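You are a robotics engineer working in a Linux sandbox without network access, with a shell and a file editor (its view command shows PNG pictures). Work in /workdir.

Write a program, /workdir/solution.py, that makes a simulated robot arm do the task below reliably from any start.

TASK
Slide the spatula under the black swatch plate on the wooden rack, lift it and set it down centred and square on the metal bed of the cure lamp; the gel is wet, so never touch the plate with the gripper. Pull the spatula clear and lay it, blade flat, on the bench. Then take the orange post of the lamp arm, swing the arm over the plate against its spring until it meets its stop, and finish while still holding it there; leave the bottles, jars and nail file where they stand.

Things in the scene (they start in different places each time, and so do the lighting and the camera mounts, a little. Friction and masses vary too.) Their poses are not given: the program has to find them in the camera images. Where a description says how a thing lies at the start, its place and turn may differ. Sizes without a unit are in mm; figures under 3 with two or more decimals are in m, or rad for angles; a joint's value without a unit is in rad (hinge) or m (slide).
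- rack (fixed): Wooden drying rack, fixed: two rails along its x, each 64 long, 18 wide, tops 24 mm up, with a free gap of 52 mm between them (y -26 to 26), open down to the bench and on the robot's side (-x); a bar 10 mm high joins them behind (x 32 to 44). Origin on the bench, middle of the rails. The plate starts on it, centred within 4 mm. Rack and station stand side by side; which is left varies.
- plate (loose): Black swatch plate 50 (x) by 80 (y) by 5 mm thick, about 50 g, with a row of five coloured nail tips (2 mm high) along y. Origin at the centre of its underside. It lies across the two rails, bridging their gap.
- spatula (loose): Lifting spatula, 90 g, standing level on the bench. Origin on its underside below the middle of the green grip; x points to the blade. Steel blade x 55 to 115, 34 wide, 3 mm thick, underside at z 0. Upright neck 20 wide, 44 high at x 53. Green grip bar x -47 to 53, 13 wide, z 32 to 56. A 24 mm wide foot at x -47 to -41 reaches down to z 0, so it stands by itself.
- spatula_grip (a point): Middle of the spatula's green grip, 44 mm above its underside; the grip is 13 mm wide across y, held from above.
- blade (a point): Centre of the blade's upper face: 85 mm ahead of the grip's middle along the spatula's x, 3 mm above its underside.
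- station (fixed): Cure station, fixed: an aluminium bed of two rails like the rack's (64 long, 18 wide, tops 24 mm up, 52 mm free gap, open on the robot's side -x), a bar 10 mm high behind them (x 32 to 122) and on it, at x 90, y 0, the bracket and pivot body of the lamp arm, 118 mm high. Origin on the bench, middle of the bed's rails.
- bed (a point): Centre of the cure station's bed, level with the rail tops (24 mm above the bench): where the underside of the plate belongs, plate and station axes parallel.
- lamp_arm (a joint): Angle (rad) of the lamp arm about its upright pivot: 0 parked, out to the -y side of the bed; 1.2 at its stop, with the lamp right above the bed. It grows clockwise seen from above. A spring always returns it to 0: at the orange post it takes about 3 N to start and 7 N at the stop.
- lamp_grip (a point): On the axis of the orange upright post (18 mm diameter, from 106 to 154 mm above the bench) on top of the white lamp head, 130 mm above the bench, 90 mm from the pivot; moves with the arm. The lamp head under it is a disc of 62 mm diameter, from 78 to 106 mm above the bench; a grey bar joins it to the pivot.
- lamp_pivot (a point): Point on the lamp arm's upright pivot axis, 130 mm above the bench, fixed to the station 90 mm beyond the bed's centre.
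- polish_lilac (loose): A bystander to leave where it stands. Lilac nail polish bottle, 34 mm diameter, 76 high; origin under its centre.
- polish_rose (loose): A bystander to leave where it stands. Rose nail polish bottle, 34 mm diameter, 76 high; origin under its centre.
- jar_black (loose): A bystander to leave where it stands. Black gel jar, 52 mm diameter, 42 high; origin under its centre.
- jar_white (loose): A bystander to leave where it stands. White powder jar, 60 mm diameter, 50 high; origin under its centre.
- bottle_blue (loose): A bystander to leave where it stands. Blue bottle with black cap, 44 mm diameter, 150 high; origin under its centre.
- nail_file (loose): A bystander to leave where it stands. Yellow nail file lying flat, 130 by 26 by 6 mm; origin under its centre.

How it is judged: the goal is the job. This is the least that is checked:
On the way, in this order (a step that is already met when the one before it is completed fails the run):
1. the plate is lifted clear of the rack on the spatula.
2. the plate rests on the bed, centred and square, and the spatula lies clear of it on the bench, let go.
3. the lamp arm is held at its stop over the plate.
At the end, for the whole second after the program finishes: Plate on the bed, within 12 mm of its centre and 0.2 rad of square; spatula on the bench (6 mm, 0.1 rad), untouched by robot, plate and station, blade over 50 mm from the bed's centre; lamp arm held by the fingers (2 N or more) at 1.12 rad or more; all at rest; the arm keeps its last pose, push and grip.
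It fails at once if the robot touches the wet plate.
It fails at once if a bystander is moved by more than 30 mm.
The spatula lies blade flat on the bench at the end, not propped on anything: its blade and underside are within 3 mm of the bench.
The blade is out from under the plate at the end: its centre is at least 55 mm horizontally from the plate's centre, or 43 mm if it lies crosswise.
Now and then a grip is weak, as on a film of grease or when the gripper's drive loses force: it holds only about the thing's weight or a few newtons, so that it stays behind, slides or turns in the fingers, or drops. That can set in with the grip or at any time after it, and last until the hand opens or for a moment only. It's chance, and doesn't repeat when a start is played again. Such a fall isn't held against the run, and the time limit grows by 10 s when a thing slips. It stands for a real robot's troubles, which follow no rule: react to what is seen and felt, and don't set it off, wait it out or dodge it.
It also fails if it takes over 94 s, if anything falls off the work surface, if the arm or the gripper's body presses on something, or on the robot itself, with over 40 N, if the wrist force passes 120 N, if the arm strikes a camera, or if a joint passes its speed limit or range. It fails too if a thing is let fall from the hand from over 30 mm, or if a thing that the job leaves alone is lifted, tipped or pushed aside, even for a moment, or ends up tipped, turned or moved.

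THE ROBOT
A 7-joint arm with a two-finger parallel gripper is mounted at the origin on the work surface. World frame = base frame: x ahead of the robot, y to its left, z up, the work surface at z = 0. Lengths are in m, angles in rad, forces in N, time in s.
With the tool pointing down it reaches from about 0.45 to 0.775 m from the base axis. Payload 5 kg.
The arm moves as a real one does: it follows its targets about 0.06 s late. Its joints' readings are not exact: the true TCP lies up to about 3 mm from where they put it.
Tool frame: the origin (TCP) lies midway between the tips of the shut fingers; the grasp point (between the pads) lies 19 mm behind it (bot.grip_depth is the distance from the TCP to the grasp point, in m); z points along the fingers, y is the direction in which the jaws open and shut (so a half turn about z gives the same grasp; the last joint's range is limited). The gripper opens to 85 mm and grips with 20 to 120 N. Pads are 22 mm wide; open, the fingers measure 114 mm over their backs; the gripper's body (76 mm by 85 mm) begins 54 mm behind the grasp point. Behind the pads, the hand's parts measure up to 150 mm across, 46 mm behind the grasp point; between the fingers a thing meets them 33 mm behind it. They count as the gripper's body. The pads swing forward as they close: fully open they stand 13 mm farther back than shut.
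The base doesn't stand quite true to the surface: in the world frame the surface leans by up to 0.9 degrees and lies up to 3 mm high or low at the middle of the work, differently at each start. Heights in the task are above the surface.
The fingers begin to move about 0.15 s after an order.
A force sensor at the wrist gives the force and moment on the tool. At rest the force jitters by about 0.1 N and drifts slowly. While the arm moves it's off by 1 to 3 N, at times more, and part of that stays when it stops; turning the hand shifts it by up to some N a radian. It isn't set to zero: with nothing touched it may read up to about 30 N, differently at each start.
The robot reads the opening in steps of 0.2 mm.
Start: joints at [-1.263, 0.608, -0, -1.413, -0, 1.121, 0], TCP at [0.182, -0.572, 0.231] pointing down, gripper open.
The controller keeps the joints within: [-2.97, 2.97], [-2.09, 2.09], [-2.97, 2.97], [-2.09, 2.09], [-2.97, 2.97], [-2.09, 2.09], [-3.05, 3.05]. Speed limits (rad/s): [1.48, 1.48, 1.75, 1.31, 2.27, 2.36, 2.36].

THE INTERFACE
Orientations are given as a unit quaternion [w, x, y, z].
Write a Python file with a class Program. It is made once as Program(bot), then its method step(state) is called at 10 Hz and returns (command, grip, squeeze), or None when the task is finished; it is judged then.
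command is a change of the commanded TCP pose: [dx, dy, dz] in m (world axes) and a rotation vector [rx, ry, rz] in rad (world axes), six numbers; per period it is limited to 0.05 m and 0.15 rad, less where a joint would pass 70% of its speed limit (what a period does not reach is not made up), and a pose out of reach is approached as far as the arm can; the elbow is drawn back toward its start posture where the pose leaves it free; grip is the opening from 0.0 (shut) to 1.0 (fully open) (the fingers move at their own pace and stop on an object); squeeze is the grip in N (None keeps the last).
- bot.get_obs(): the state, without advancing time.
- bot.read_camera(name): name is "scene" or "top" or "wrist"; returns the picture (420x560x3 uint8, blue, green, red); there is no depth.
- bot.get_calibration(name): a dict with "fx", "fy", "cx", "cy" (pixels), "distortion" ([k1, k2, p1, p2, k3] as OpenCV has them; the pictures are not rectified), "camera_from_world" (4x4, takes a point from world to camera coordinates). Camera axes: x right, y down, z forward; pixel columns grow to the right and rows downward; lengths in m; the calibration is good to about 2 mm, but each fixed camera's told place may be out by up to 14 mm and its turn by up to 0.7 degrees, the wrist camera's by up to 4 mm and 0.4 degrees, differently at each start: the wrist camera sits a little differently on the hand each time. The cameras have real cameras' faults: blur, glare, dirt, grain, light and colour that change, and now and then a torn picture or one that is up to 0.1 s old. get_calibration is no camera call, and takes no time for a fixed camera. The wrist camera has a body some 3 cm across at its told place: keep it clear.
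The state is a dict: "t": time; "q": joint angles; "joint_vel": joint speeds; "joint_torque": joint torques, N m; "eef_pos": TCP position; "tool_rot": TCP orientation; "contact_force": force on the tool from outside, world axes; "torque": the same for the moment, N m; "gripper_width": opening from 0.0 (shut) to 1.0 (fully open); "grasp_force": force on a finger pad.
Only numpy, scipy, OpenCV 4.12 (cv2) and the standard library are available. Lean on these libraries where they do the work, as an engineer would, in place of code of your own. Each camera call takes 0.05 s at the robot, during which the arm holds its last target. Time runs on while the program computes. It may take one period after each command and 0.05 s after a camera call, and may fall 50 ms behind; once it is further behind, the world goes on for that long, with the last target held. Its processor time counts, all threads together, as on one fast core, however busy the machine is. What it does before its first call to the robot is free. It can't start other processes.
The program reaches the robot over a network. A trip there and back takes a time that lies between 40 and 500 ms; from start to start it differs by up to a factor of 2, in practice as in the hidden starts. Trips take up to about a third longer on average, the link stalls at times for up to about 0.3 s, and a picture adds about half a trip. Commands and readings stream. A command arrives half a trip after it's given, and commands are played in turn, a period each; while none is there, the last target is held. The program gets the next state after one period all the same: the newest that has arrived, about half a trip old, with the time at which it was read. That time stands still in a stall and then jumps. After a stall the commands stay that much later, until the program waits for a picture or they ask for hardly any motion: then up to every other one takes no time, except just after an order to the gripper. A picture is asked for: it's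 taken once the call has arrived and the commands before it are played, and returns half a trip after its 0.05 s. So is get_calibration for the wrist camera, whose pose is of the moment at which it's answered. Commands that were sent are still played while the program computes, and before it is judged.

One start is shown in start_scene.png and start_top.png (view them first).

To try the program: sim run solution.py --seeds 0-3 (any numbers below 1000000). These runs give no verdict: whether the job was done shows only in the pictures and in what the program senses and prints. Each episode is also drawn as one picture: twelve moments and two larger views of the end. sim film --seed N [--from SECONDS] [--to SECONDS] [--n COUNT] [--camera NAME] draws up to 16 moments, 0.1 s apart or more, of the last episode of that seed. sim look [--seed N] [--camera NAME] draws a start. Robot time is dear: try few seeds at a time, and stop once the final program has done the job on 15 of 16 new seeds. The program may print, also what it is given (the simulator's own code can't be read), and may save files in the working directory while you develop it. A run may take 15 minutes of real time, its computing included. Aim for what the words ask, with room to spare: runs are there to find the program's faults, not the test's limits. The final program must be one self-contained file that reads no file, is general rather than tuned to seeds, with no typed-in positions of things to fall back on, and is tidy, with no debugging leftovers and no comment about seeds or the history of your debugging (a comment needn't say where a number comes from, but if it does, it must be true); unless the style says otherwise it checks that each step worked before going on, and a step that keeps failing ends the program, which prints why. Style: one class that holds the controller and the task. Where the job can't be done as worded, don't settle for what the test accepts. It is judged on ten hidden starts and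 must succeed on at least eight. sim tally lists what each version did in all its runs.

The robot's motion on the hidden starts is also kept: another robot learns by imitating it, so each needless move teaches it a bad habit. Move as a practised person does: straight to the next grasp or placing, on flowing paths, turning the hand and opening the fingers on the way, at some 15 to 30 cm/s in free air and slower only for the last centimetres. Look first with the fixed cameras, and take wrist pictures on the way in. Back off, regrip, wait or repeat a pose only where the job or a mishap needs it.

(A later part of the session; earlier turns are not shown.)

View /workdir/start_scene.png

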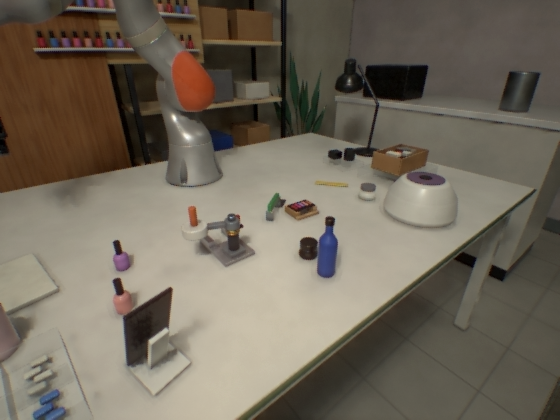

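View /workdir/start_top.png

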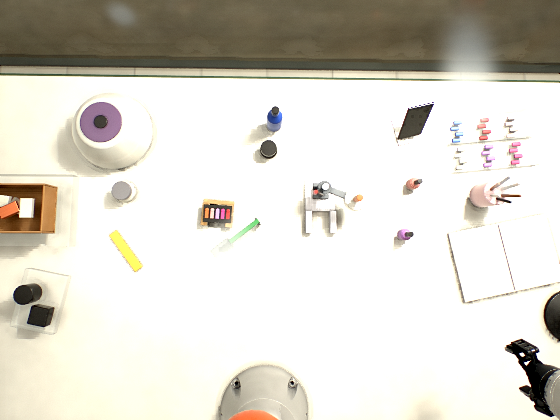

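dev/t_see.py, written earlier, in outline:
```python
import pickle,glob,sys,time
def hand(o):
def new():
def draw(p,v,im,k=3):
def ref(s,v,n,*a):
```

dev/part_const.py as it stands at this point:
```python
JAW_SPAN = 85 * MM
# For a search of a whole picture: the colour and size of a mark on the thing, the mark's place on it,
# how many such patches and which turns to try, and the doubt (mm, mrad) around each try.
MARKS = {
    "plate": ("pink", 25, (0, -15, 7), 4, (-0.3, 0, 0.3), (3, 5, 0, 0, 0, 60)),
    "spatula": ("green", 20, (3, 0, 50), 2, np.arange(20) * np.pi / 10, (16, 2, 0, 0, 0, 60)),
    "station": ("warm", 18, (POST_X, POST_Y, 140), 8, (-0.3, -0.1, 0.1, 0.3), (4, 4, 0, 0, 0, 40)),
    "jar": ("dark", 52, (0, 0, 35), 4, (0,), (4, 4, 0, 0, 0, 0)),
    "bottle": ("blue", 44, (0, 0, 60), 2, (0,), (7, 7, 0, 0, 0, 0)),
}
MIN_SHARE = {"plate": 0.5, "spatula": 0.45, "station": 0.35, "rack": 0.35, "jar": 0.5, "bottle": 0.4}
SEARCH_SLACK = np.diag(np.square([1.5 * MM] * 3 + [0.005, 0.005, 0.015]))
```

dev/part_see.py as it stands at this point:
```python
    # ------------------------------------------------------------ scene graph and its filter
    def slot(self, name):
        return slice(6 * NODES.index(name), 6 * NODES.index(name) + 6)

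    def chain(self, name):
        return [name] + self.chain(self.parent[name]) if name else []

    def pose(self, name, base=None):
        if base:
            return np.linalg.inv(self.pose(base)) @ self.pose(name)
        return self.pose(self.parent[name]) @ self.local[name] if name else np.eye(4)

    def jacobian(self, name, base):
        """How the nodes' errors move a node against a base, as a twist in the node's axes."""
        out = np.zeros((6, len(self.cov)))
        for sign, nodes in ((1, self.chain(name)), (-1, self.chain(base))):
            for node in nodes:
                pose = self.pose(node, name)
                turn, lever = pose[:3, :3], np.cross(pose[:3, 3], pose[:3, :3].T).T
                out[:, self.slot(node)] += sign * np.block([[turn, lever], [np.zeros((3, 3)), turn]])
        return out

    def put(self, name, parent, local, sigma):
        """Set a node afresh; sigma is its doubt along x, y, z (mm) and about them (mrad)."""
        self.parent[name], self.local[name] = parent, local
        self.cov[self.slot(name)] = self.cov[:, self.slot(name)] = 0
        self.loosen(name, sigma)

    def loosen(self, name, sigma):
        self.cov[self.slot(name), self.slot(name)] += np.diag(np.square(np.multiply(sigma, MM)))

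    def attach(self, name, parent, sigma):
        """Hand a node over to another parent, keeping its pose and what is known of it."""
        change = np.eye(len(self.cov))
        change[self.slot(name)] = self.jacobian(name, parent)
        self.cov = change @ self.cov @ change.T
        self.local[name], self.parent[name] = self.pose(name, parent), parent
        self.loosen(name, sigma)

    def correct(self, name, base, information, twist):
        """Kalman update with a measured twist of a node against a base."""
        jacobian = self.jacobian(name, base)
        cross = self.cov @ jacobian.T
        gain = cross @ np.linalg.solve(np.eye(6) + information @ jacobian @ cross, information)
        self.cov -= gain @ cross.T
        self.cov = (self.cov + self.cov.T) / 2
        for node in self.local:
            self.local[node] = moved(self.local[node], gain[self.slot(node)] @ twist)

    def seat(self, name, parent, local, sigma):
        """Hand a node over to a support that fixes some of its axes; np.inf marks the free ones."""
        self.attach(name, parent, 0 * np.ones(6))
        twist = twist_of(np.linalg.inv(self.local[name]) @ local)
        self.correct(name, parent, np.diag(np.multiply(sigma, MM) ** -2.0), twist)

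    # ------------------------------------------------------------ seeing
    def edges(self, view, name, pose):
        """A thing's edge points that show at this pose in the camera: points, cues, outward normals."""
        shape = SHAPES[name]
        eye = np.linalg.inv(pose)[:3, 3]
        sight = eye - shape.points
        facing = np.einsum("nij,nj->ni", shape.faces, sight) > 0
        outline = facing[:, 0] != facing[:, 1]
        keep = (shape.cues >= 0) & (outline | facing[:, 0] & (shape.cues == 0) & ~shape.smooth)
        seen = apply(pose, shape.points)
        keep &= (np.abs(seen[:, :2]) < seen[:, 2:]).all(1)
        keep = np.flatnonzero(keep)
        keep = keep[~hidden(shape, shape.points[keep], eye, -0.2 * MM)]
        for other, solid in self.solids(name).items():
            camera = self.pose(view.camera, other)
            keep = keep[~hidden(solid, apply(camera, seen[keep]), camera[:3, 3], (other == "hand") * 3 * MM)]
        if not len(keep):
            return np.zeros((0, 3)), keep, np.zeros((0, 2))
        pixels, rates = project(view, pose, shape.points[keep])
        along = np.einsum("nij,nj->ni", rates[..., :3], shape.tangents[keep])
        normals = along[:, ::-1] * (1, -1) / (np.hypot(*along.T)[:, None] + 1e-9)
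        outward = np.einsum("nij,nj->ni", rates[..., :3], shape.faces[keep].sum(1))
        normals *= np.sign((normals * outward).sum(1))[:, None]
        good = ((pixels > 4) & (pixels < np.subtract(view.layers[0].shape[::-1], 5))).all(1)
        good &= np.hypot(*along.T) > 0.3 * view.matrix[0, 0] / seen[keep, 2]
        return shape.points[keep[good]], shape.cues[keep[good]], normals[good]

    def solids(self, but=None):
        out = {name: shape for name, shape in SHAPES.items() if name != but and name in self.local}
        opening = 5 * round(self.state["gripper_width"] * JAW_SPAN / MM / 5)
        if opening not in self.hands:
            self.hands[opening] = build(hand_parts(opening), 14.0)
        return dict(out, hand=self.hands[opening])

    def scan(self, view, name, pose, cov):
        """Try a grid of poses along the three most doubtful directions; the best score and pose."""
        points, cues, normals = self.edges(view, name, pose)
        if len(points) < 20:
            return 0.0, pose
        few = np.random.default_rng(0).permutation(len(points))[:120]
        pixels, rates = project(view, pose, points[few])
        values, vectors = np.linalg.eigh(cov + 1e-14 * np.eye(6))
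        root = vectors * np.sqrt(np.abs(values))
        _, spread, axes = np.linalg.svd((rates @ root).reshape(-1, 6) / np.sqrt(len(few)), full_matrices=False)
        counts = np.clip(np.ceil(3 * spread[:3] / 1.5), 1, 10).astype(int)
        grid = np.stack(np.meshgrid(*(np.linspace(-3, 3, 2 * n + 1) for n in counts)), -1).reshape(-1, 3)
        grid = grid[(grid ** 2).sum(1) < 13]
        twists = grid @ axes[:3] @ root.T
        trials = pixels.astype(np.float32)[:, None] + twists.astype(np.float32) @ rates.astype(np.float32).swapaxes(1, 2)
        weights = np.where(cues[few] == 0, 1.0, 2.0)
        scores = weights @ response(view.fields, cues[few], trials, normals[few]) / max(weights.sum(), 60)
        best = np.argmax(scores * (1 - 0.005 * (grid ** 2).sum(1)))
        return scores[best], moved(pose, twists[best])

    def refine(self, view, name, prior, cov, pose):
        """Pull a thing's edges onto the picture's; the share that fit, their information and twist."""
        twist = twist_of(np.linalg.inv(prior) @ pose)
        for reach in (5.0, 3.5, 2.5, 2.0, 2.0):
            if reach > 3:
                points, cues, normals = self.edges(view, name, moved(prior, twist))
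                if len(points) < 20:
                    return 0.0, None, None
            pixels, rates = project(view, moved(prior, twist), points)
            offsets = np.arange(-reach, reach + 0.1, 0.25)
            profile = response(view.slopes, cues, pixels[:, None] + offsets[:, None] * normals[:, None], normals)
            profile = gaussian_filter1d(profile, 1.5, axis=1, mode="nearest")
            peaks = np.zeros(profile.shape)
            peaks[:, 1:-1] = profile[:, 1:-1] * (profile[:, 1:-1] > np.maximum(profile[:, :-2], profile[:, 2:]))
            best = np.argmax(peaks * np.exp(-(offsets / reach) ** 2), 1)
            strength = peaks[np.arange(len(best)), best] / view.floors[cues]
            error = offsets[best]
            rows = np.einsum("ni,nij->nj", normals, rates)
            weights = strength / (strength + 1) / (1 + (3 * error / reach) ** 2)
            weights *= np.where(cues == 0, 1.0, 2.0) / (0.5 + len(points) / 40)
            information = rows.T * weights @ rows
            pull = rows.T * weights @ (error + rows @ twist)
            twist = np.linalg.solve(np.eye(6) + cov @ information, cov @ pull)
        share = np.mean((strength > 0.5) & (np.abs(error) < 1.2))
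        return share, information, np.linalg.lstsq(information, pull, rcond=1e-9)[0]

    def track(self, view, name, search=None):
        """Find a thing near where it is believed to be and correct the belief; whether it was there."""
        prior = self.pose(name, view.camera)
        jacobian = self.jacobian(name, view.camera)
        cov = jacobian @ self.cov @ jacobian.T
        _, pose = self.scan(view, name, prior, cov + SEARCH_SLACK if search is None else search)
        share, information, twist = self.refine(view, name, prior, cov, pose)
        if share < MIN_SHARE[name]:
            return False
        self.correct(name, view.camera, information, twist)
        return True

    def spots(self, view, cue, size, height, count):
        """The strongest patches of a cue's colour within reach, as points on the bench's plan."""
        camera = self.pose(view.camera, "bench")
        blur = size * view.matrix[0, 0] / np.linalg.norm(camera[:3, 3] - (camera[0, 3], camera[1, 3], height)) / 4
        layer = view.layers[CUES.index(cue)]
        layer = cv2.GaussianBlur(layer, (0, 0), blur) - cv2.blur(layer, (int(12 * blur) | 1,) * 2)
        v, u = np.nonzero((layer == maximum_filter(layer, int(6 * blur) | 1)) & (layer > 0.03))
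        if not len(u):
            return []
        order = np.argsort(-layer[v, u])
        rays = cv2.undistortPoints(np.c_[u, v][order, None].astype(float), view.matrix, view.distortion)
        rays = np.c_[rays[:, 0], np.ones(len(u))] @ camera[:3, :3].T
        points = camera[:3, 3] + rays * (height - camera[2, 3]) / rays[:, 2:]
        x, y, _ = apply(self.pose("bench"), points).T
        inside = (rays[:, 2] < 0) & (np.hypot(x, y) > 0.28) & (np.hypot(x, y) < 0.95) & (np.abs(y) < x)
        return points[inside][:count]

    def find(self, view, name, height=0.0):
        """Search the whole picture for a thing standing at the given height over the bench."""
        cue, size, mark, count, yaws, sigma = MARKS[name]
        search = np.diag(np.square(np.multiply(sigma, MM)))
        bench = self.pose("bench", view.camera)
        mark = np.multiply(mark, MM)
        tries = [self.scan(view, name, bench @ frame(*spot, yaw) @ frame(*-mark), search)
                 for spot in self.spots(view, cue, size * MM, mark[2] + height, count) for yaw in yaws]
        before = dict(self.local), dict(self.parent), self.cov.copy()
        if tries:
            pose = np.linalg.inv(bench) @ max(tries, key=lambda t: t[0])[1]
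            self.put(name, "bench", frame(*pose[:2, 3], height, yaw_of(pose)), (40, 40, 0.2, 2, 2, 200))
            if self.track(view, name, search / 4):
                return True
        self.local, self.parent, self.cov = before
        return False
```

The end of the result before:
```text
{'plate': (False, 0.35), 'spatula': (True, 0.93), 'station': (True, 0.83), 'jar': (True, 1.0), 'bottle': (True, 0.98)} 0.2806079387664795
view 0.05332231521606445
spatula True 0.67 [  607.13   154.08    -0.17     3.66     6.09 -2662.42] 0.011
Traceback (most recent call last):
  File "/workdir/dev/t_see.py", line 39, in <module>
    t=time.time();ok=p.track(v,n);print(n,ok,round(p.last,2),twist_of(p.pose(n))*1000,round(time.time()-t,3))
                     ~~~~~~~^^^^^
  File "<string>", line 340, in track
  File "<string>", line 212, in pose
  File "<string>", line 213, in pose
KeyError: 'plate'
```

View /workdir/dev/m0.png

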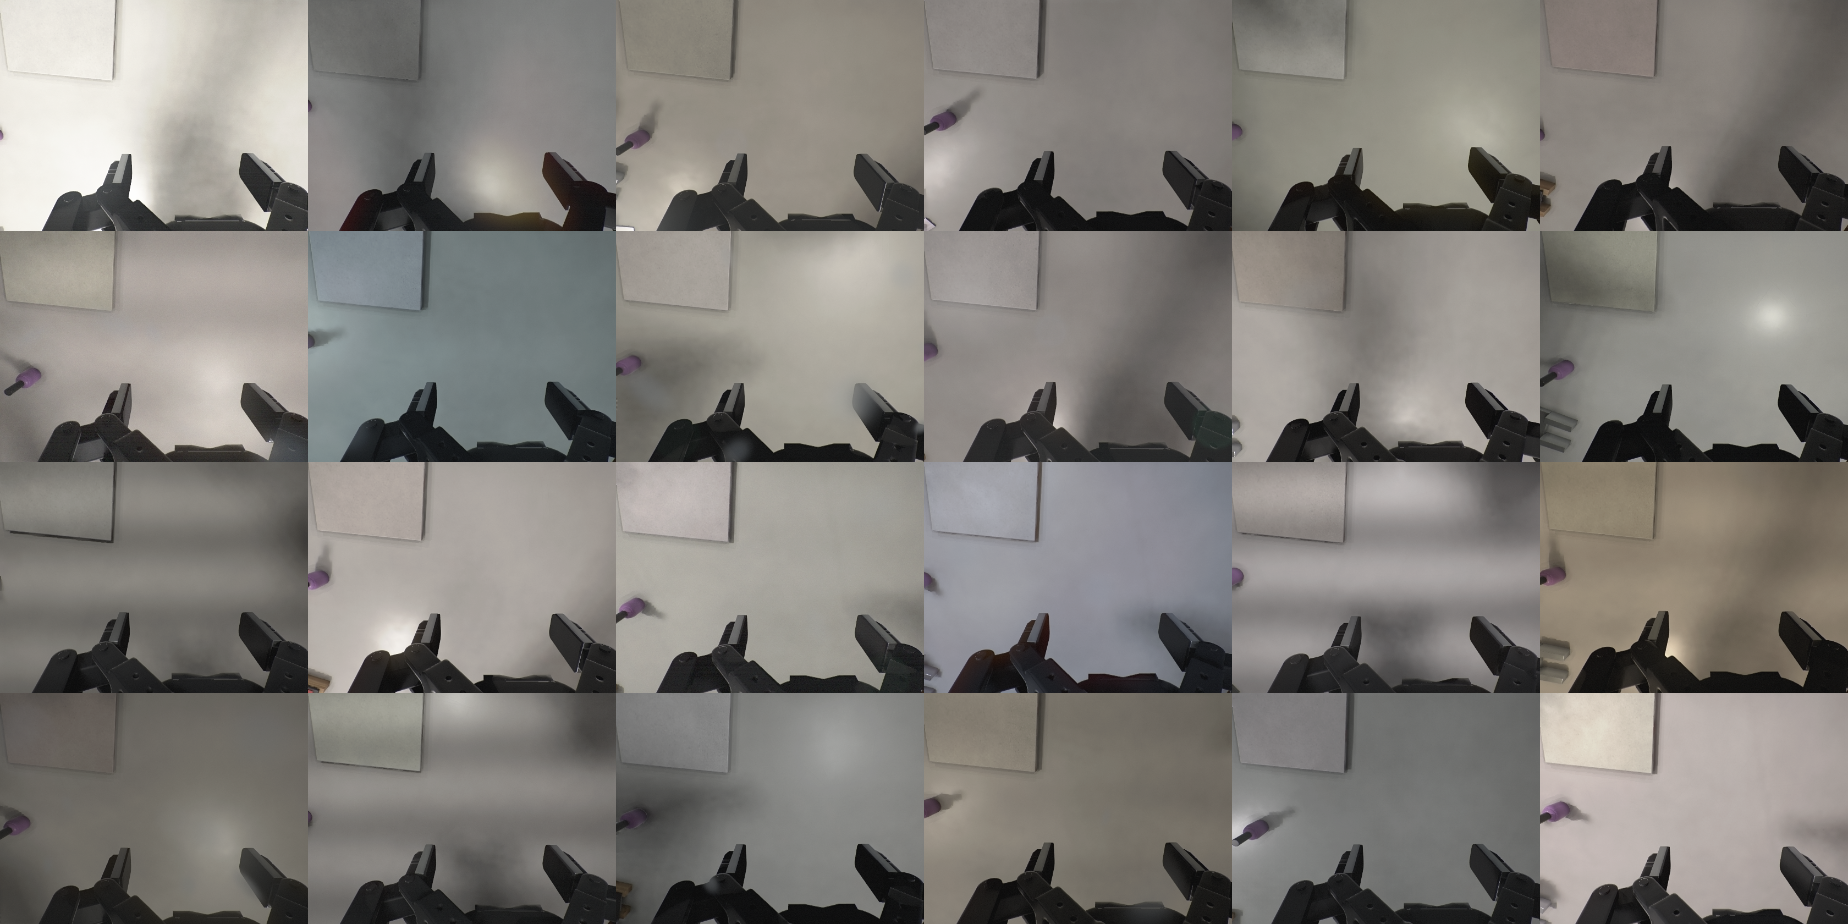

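```bash
cd /workdir; sed -i 's/"plate": 0.5,/"plate": 0.2,/' dev/part_const.py; OMP_NUM_THREADS=1 python3 dev/t_see.py
```

View /workdir/dev/m0.png

```text
{'plate': (True, 0.35), 'rack': (False, 0.07), 'spatula': (True, 0.93), 'station': (True, 0.83), 'jar': (True, 1.0), 'bottle': (True, 0.94)} 0.4830911159515381
view 0.06653428077697754
spatula True 0.69 [  607.11   154.33    -0.24     3.52     5.67 -2664.66] 0.019
plate False 0.0 [ 693.87 -637.31   20.39    4.34   -1.83  102.8 ] 0.004
station True 0.74 [506.48 -54.11  -1.58   5.82  -2.46  86.09] 0.025
rack False 0.0 [ 694.64 -637.41   -4.55    5.65   -2.42  103.69] 0.004
jar False 0.0 [ 720.84    0.42   -0.81    5.96   -1.92 -125.3 ] 0.003
bench [600.     0.    -1.07   5.77  -2.11   0.  ] [ 78.65  22.65 143.99]
view 0.029508590698242188
spatula True 0.78 [  606.92   151.64     0.9      8.37     6.3  -2670.71] 0.018
plate False 0.0 [ 692.44 -637.85   20.68    5.61   -5.16  101.39] 0.003
station True 0.73 [506.09 -55.06  -0.49   4.78  -4.61  86.11] 0.024
rack False 0.0 [ 692.85 -637.22   -2.54    4.66   -4.5   101.7 ] 0.002
jar False 0.0 [ 719.73   -1.17    0.67    5.22   -4.11 -130.68] 0.003
bench [600.    -0.     0.18   4.88  -4.25  -0.01] [ 78.65  22.63 142.49]
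view 0.027153491973876953
spatula True 0.75 [  606.74   151.81     0.79     6.43     4.63 -2670.98] 0.018
plate False 0.0 [ 692.59 -637.55   21.75    4.06   -3.99  101.74] 0.002
station True 0.73 [505.99 -55.25  -0.66   4.78  -4.22  87.48] 0.022
rack False 0.0 [ 692.97 -637.39   -2.78    4.67   -4.11  101.98] 0.002
jar False 0.0 [ 719.65   -1.27    0.42    5.18   -3.71 -130.74] 0.003
bench [600.    -0.    -0.03   4.87  -3.85  -0.01] [ 78.63  22.62 142.79]
```

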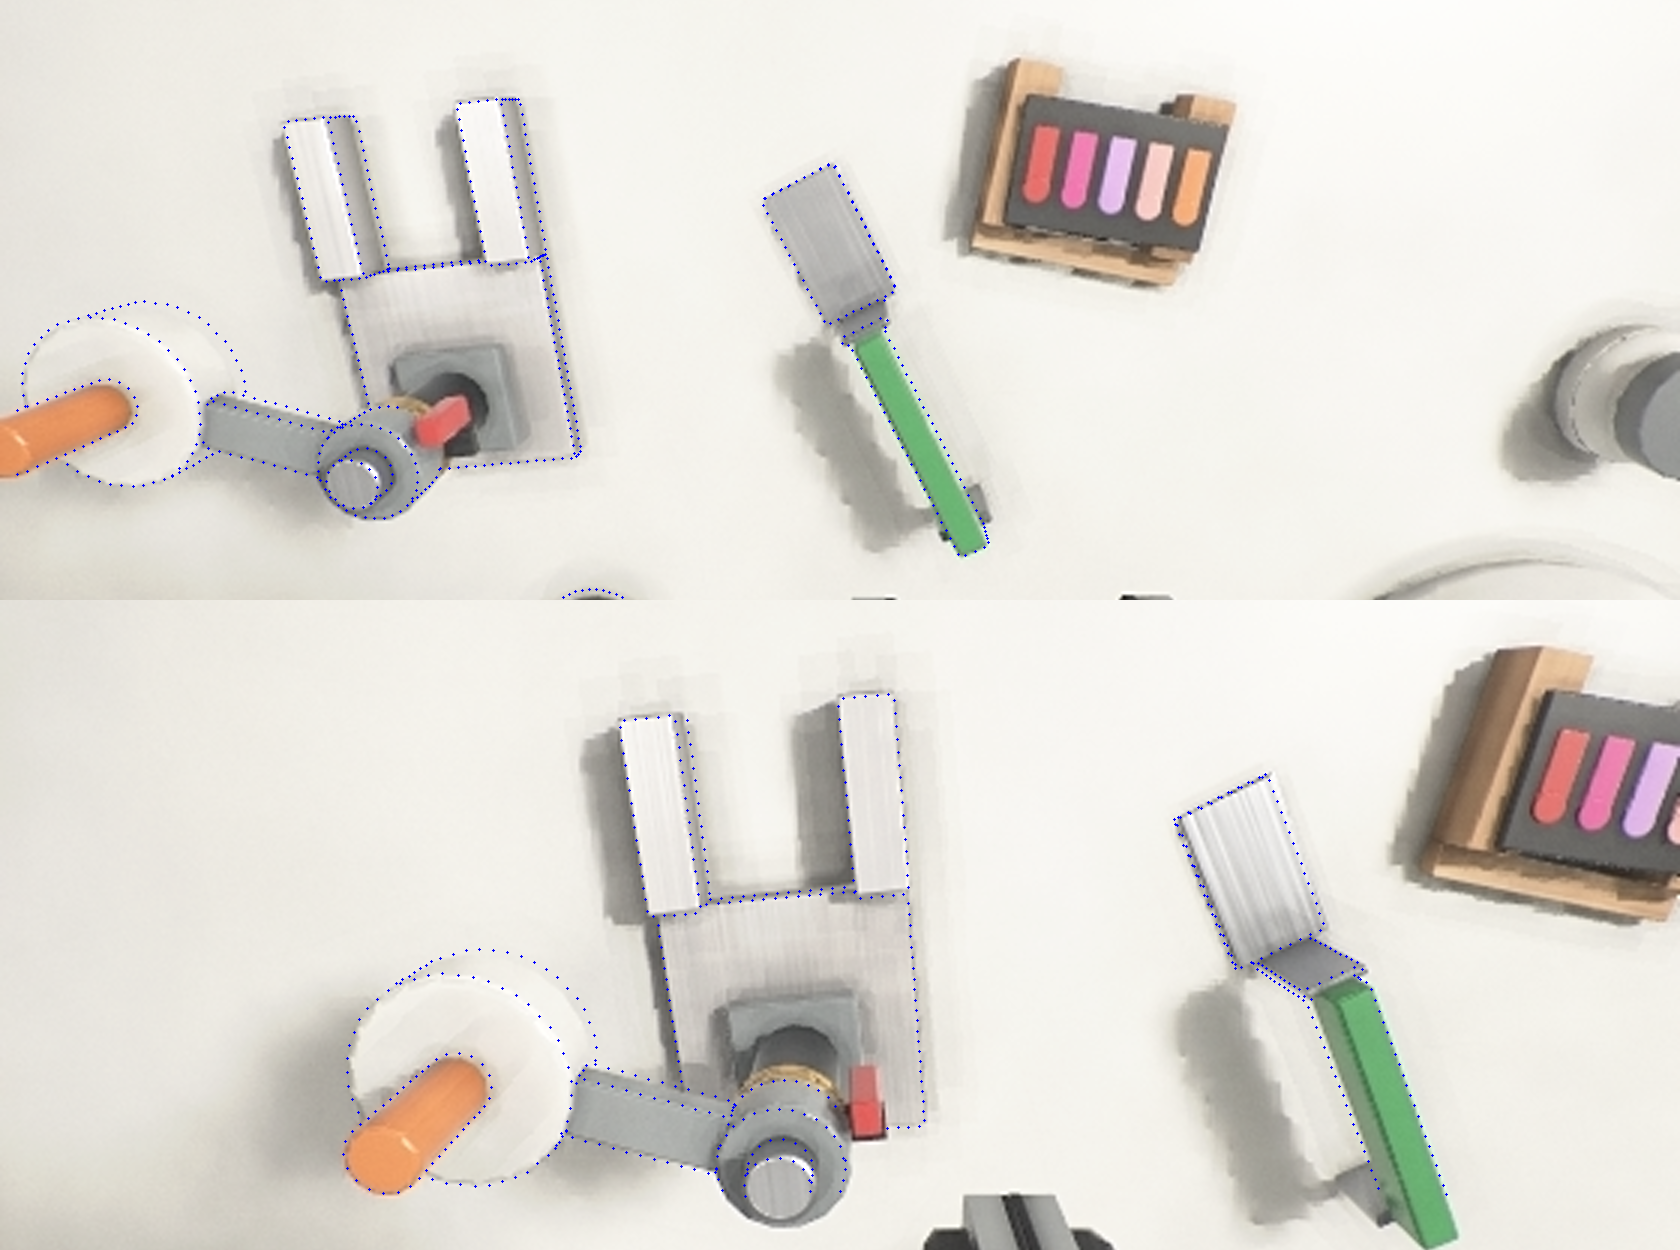

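```bash
cd /workdir; sed -i 's/inside = (rays\[:, 2\] < 0) & (np.hypot(x, y) > 0.28) & (np.hypot(x, y) < 0.95) & (np.abs(y) < x)/inside = (rays[:, 2] < 0) \& (x > 0.28) \& (np.hypot(x, y) < 0.95) \& (np.abs(y) < 0.45)/' dev/part_see.py; OMP_NUM_THREADS=1 python3 dev/t_see.py
cat > dev/t_top.py <<'E'
import sys; sys.path.insert(0,'dev')
from t_see import *
rows=[];ims=[]
for s in range(160):
    im=cv2.imread(f'dev/looks/top_{s}.png');p=new();v,out=top(p,im)
    P_={n:p.pose(n) for n in SHAPES if n in p.local};rows.append((s,out,P_))
    o=draw(p,v,im,3)[330:900,420:1260];cv2.putText(o,str(s),(5,40),0,1.5,(0,0,255),3);cv2.imwrite(f'dev/looks/ov_{s}.png',o)
    if not all(a for a,b in out.values()) or min(b for a,b in out.values())<.5: print(s,out)
pickle.dump(rows,open('dev/layouts.pkl','wb'))
for n in SHAPES:
    a=np.array([[*r[2][n][:2,3]*1000,np.hypot(*r[2][n][:2,3])*1000,yaw_of(r[2][n]),r[1][n][1]] for r in rows if n in r[2]])
    print(n);print(np.percentile(a,[0,2,10,50,90,98,100],axis=0).T)
E
OMP_NUM_THREADS=1 python3 dev/t_top.py
```

View /workdir/dev/m0.png

```text
{'plate': (True, 0.88), 'rack': (True, 0.78), 'spatula': (True, 0.94), 'station': (True, 0.84), 'jar': (True, 1.0), 'bottle': (True, 0.96)} 0.43993616104125977
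view 0.03379321098327637
spatula True 0.69 [  607.21   153.06     0.42     3.73     7.49 -2659.69] 0.02
plate False 0.0 [ 502.22  229.12   24.71    5.91   -0.9  -177.17] 0.004
station True 0.76 [506.38 -54.65  -1.27   7.03  -2.6   88.52] 0.024
rack False 0.0 [ 498.85  228.01    0.7     7.27   -1.51 -191.6 ] 0.003
jar False 0.0 [ 720.71    0.08   -0.42    7.21   -1.82 -152.55] 0.003
bench [600.     0.    -0.68   7.03  -2.18  -0.  ] [ 78.57  22.85 143.84]
view 0.02353811264038086
spatula True 0.76 [  606.83   151.2      1.18     8.58     8.12 -2666.76] 0.017
plate True 0.89 [ 500.88  225.27   25.6     8.15   -3.53 -157.28] 0.013
station True 0.73 [506.24 -55.28  -0.1    5.79  -4.1   88.12] 0.024
rack True 0.74 [ 497.1   225.23    1.36    6.07   -3.58 -190.65] 0.01
jar False 0.0 [ 719.1    -0.45    0.99    5.93   -3.79 -163.5 ] 0.003
bench [600.    -0.     0.51   5.58  -4.07  -0.01] [ 78.39  22.83 142.68]
view 0.02249908447265625
spatula True 0.75 [  606.81   151.57     1.26     6.34     6.19 -2667.63] 0.017
plate True 0.69 [ 500.51  225.95   25.51    5.96   -2.32 -159.99] 0.012
station True 0.74 [505.91 -55.4   -0.23   6.12  -3.42  89.34] 0.021
rack True 0.77 [ 496.6   224.85    1.3     6.07   -2.23 -192.1 ] 0.011
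jar False 0.0 [ 718.88   -0.93    0.6     5.86   -2.42 -162.36] 0.003
bench [600.    -0.     0.29   5.62  -2.69  -0.01] [ 78.37  22.96 142.89]
10 {'plate': (True, 0.99), 'rack': (True, 0.77), 'spatula': (False, 0.39), 'station': (True, 0.76), 'jar': (True, 0.83), 'bottle': (True, 0.9)}
55 {'plate': (True, 0.93), 'rack': (True, 0.86), 'spatula': (False, 0.39), 'station': (True, 0.81), 'jar': (True, 0.85), 'bottle': (True, 0.83)}
90 {'plate': (True, 0.99), 'rack': (True, 0.95), 'spatula': (True, 0.47), 'station': (True, 0.79), 'jar': (True, 0.94), 'bottle': (True, 0.91)}
123 {'plate': (True, 0.24), 'rack': (False, 0.12), 'spatula': (True, 0.81), 'station': (True, 0.54), 'jar': (True, 0.98), 'bottle': (True, 0.87)}
131 {'plate': (True, 0.99), 'rack': (True, 0.76), 'spatula': (True, 0.47), 'station': (True, 0.77), 'jar': (True, 0.94), 'bottle': (True, 0.9)}
140 {'plate': (True, 0.94), 'rack': (True, 0.88), 'spatula': (True, 0.82), 'station': (True, 0.9), 'jar': (True, 1.0), 'bottle': (False, 0.31)}
152 {'plate': (True, 0.94), 'rack': (True, 0.9), 'spatula': (False, 0.32), 'station': (True, 0.79), 'jar': (True, 0.88), 'bottle': (False, 0.14)}
rack
[[ 455.5   476.14  494.76  548.57  612.66  639.83  684.65]
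 [-296.58 -278.94 -234.44  -47.51  234.78  264.71  281.27]
 [ 458.61  487.93  521.29  578.67  641.38  681.91  713.37]
 [  -0.22   -0.21   -0.18   -0.02    0.16    0.19    0.21]
 [   0.12    0.72    0.79    0.86    0.92    0.95    0.96]]
plate
[[ 454.17  474.1   495.06  550.29  612.3   640.73  683.45]
 [-294.29 -278.33 -234.74  -46.88  233.34  264.94  284.18]
 [ 459.93  485.77  520.33  578.85  639.63  680.87  714.1 ]
 [  -0.25   -0.22   -0.18   -0.03    0.15    0.19    0.24]
 [   0.24    0.84    0.89    0.94    0.99    1.      1.  ]]
spatula
[[ 406.49  414.84  440.9   511.53  610.01  649.14  679.59]
 [-166.09 -128.73 -103.67  -16.28  111.02  281.48  377.  ]
 [ 418.41  431.82  454.79  519.15  611.68  657.75  680.3 ]
 [  -3.12   -3.04   -2.49    0.2     2.48    3.04    3.13]
 [   0.47    0.55    0.76    0.89    0.95    0.97    0.98]]
station
[[ 456.16  466.19  503.03  550.91  608.42  634.23  646.34]
 [-296.96 -268.53 -218.36   30.29  199.73  256.63  271.78]
 [ 480.33  504.63  521.75  575.27  624.84  643.21  652.48]
 [  -0.24   -0.22   -0.18   -0.02    0.16    0.18    0.2 ]
 [   0.54    0.66    0.72    0.79    0.85    0.88    0.9 ]]
jar
[[ 620.49  664.06  679.61  715.87  750.59  776.23  797.27]
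 [-438.86  -83.41  -51.64   -7.77   33.53   46.42  124.79]
 [ 657.01  666.16  682.95  717.06  752.34  776.92  802.06]
 [  -0.36   -0.28   -0.22   -0.05    0.16    0.28    0.36]
 [   0.63    0.77    0.85    0.98    1.      1.      1.  ]]
bottle
[[750.14 754.18 778.24 815.54 843.26 863.1  876.9 ]
 [-84.37 -80.59 -58.17 -15.35  32.36  47.42  58.69]
 [750.4  754.82 780.06 816.3  844.33 863.67 877.5 ]
 [ -0.47  -0.41  -0.29   0.01   0.2    0.32   0.38]
 [  0.74   0.78   0.84   0.96   1.     1.     1.  ]]
```

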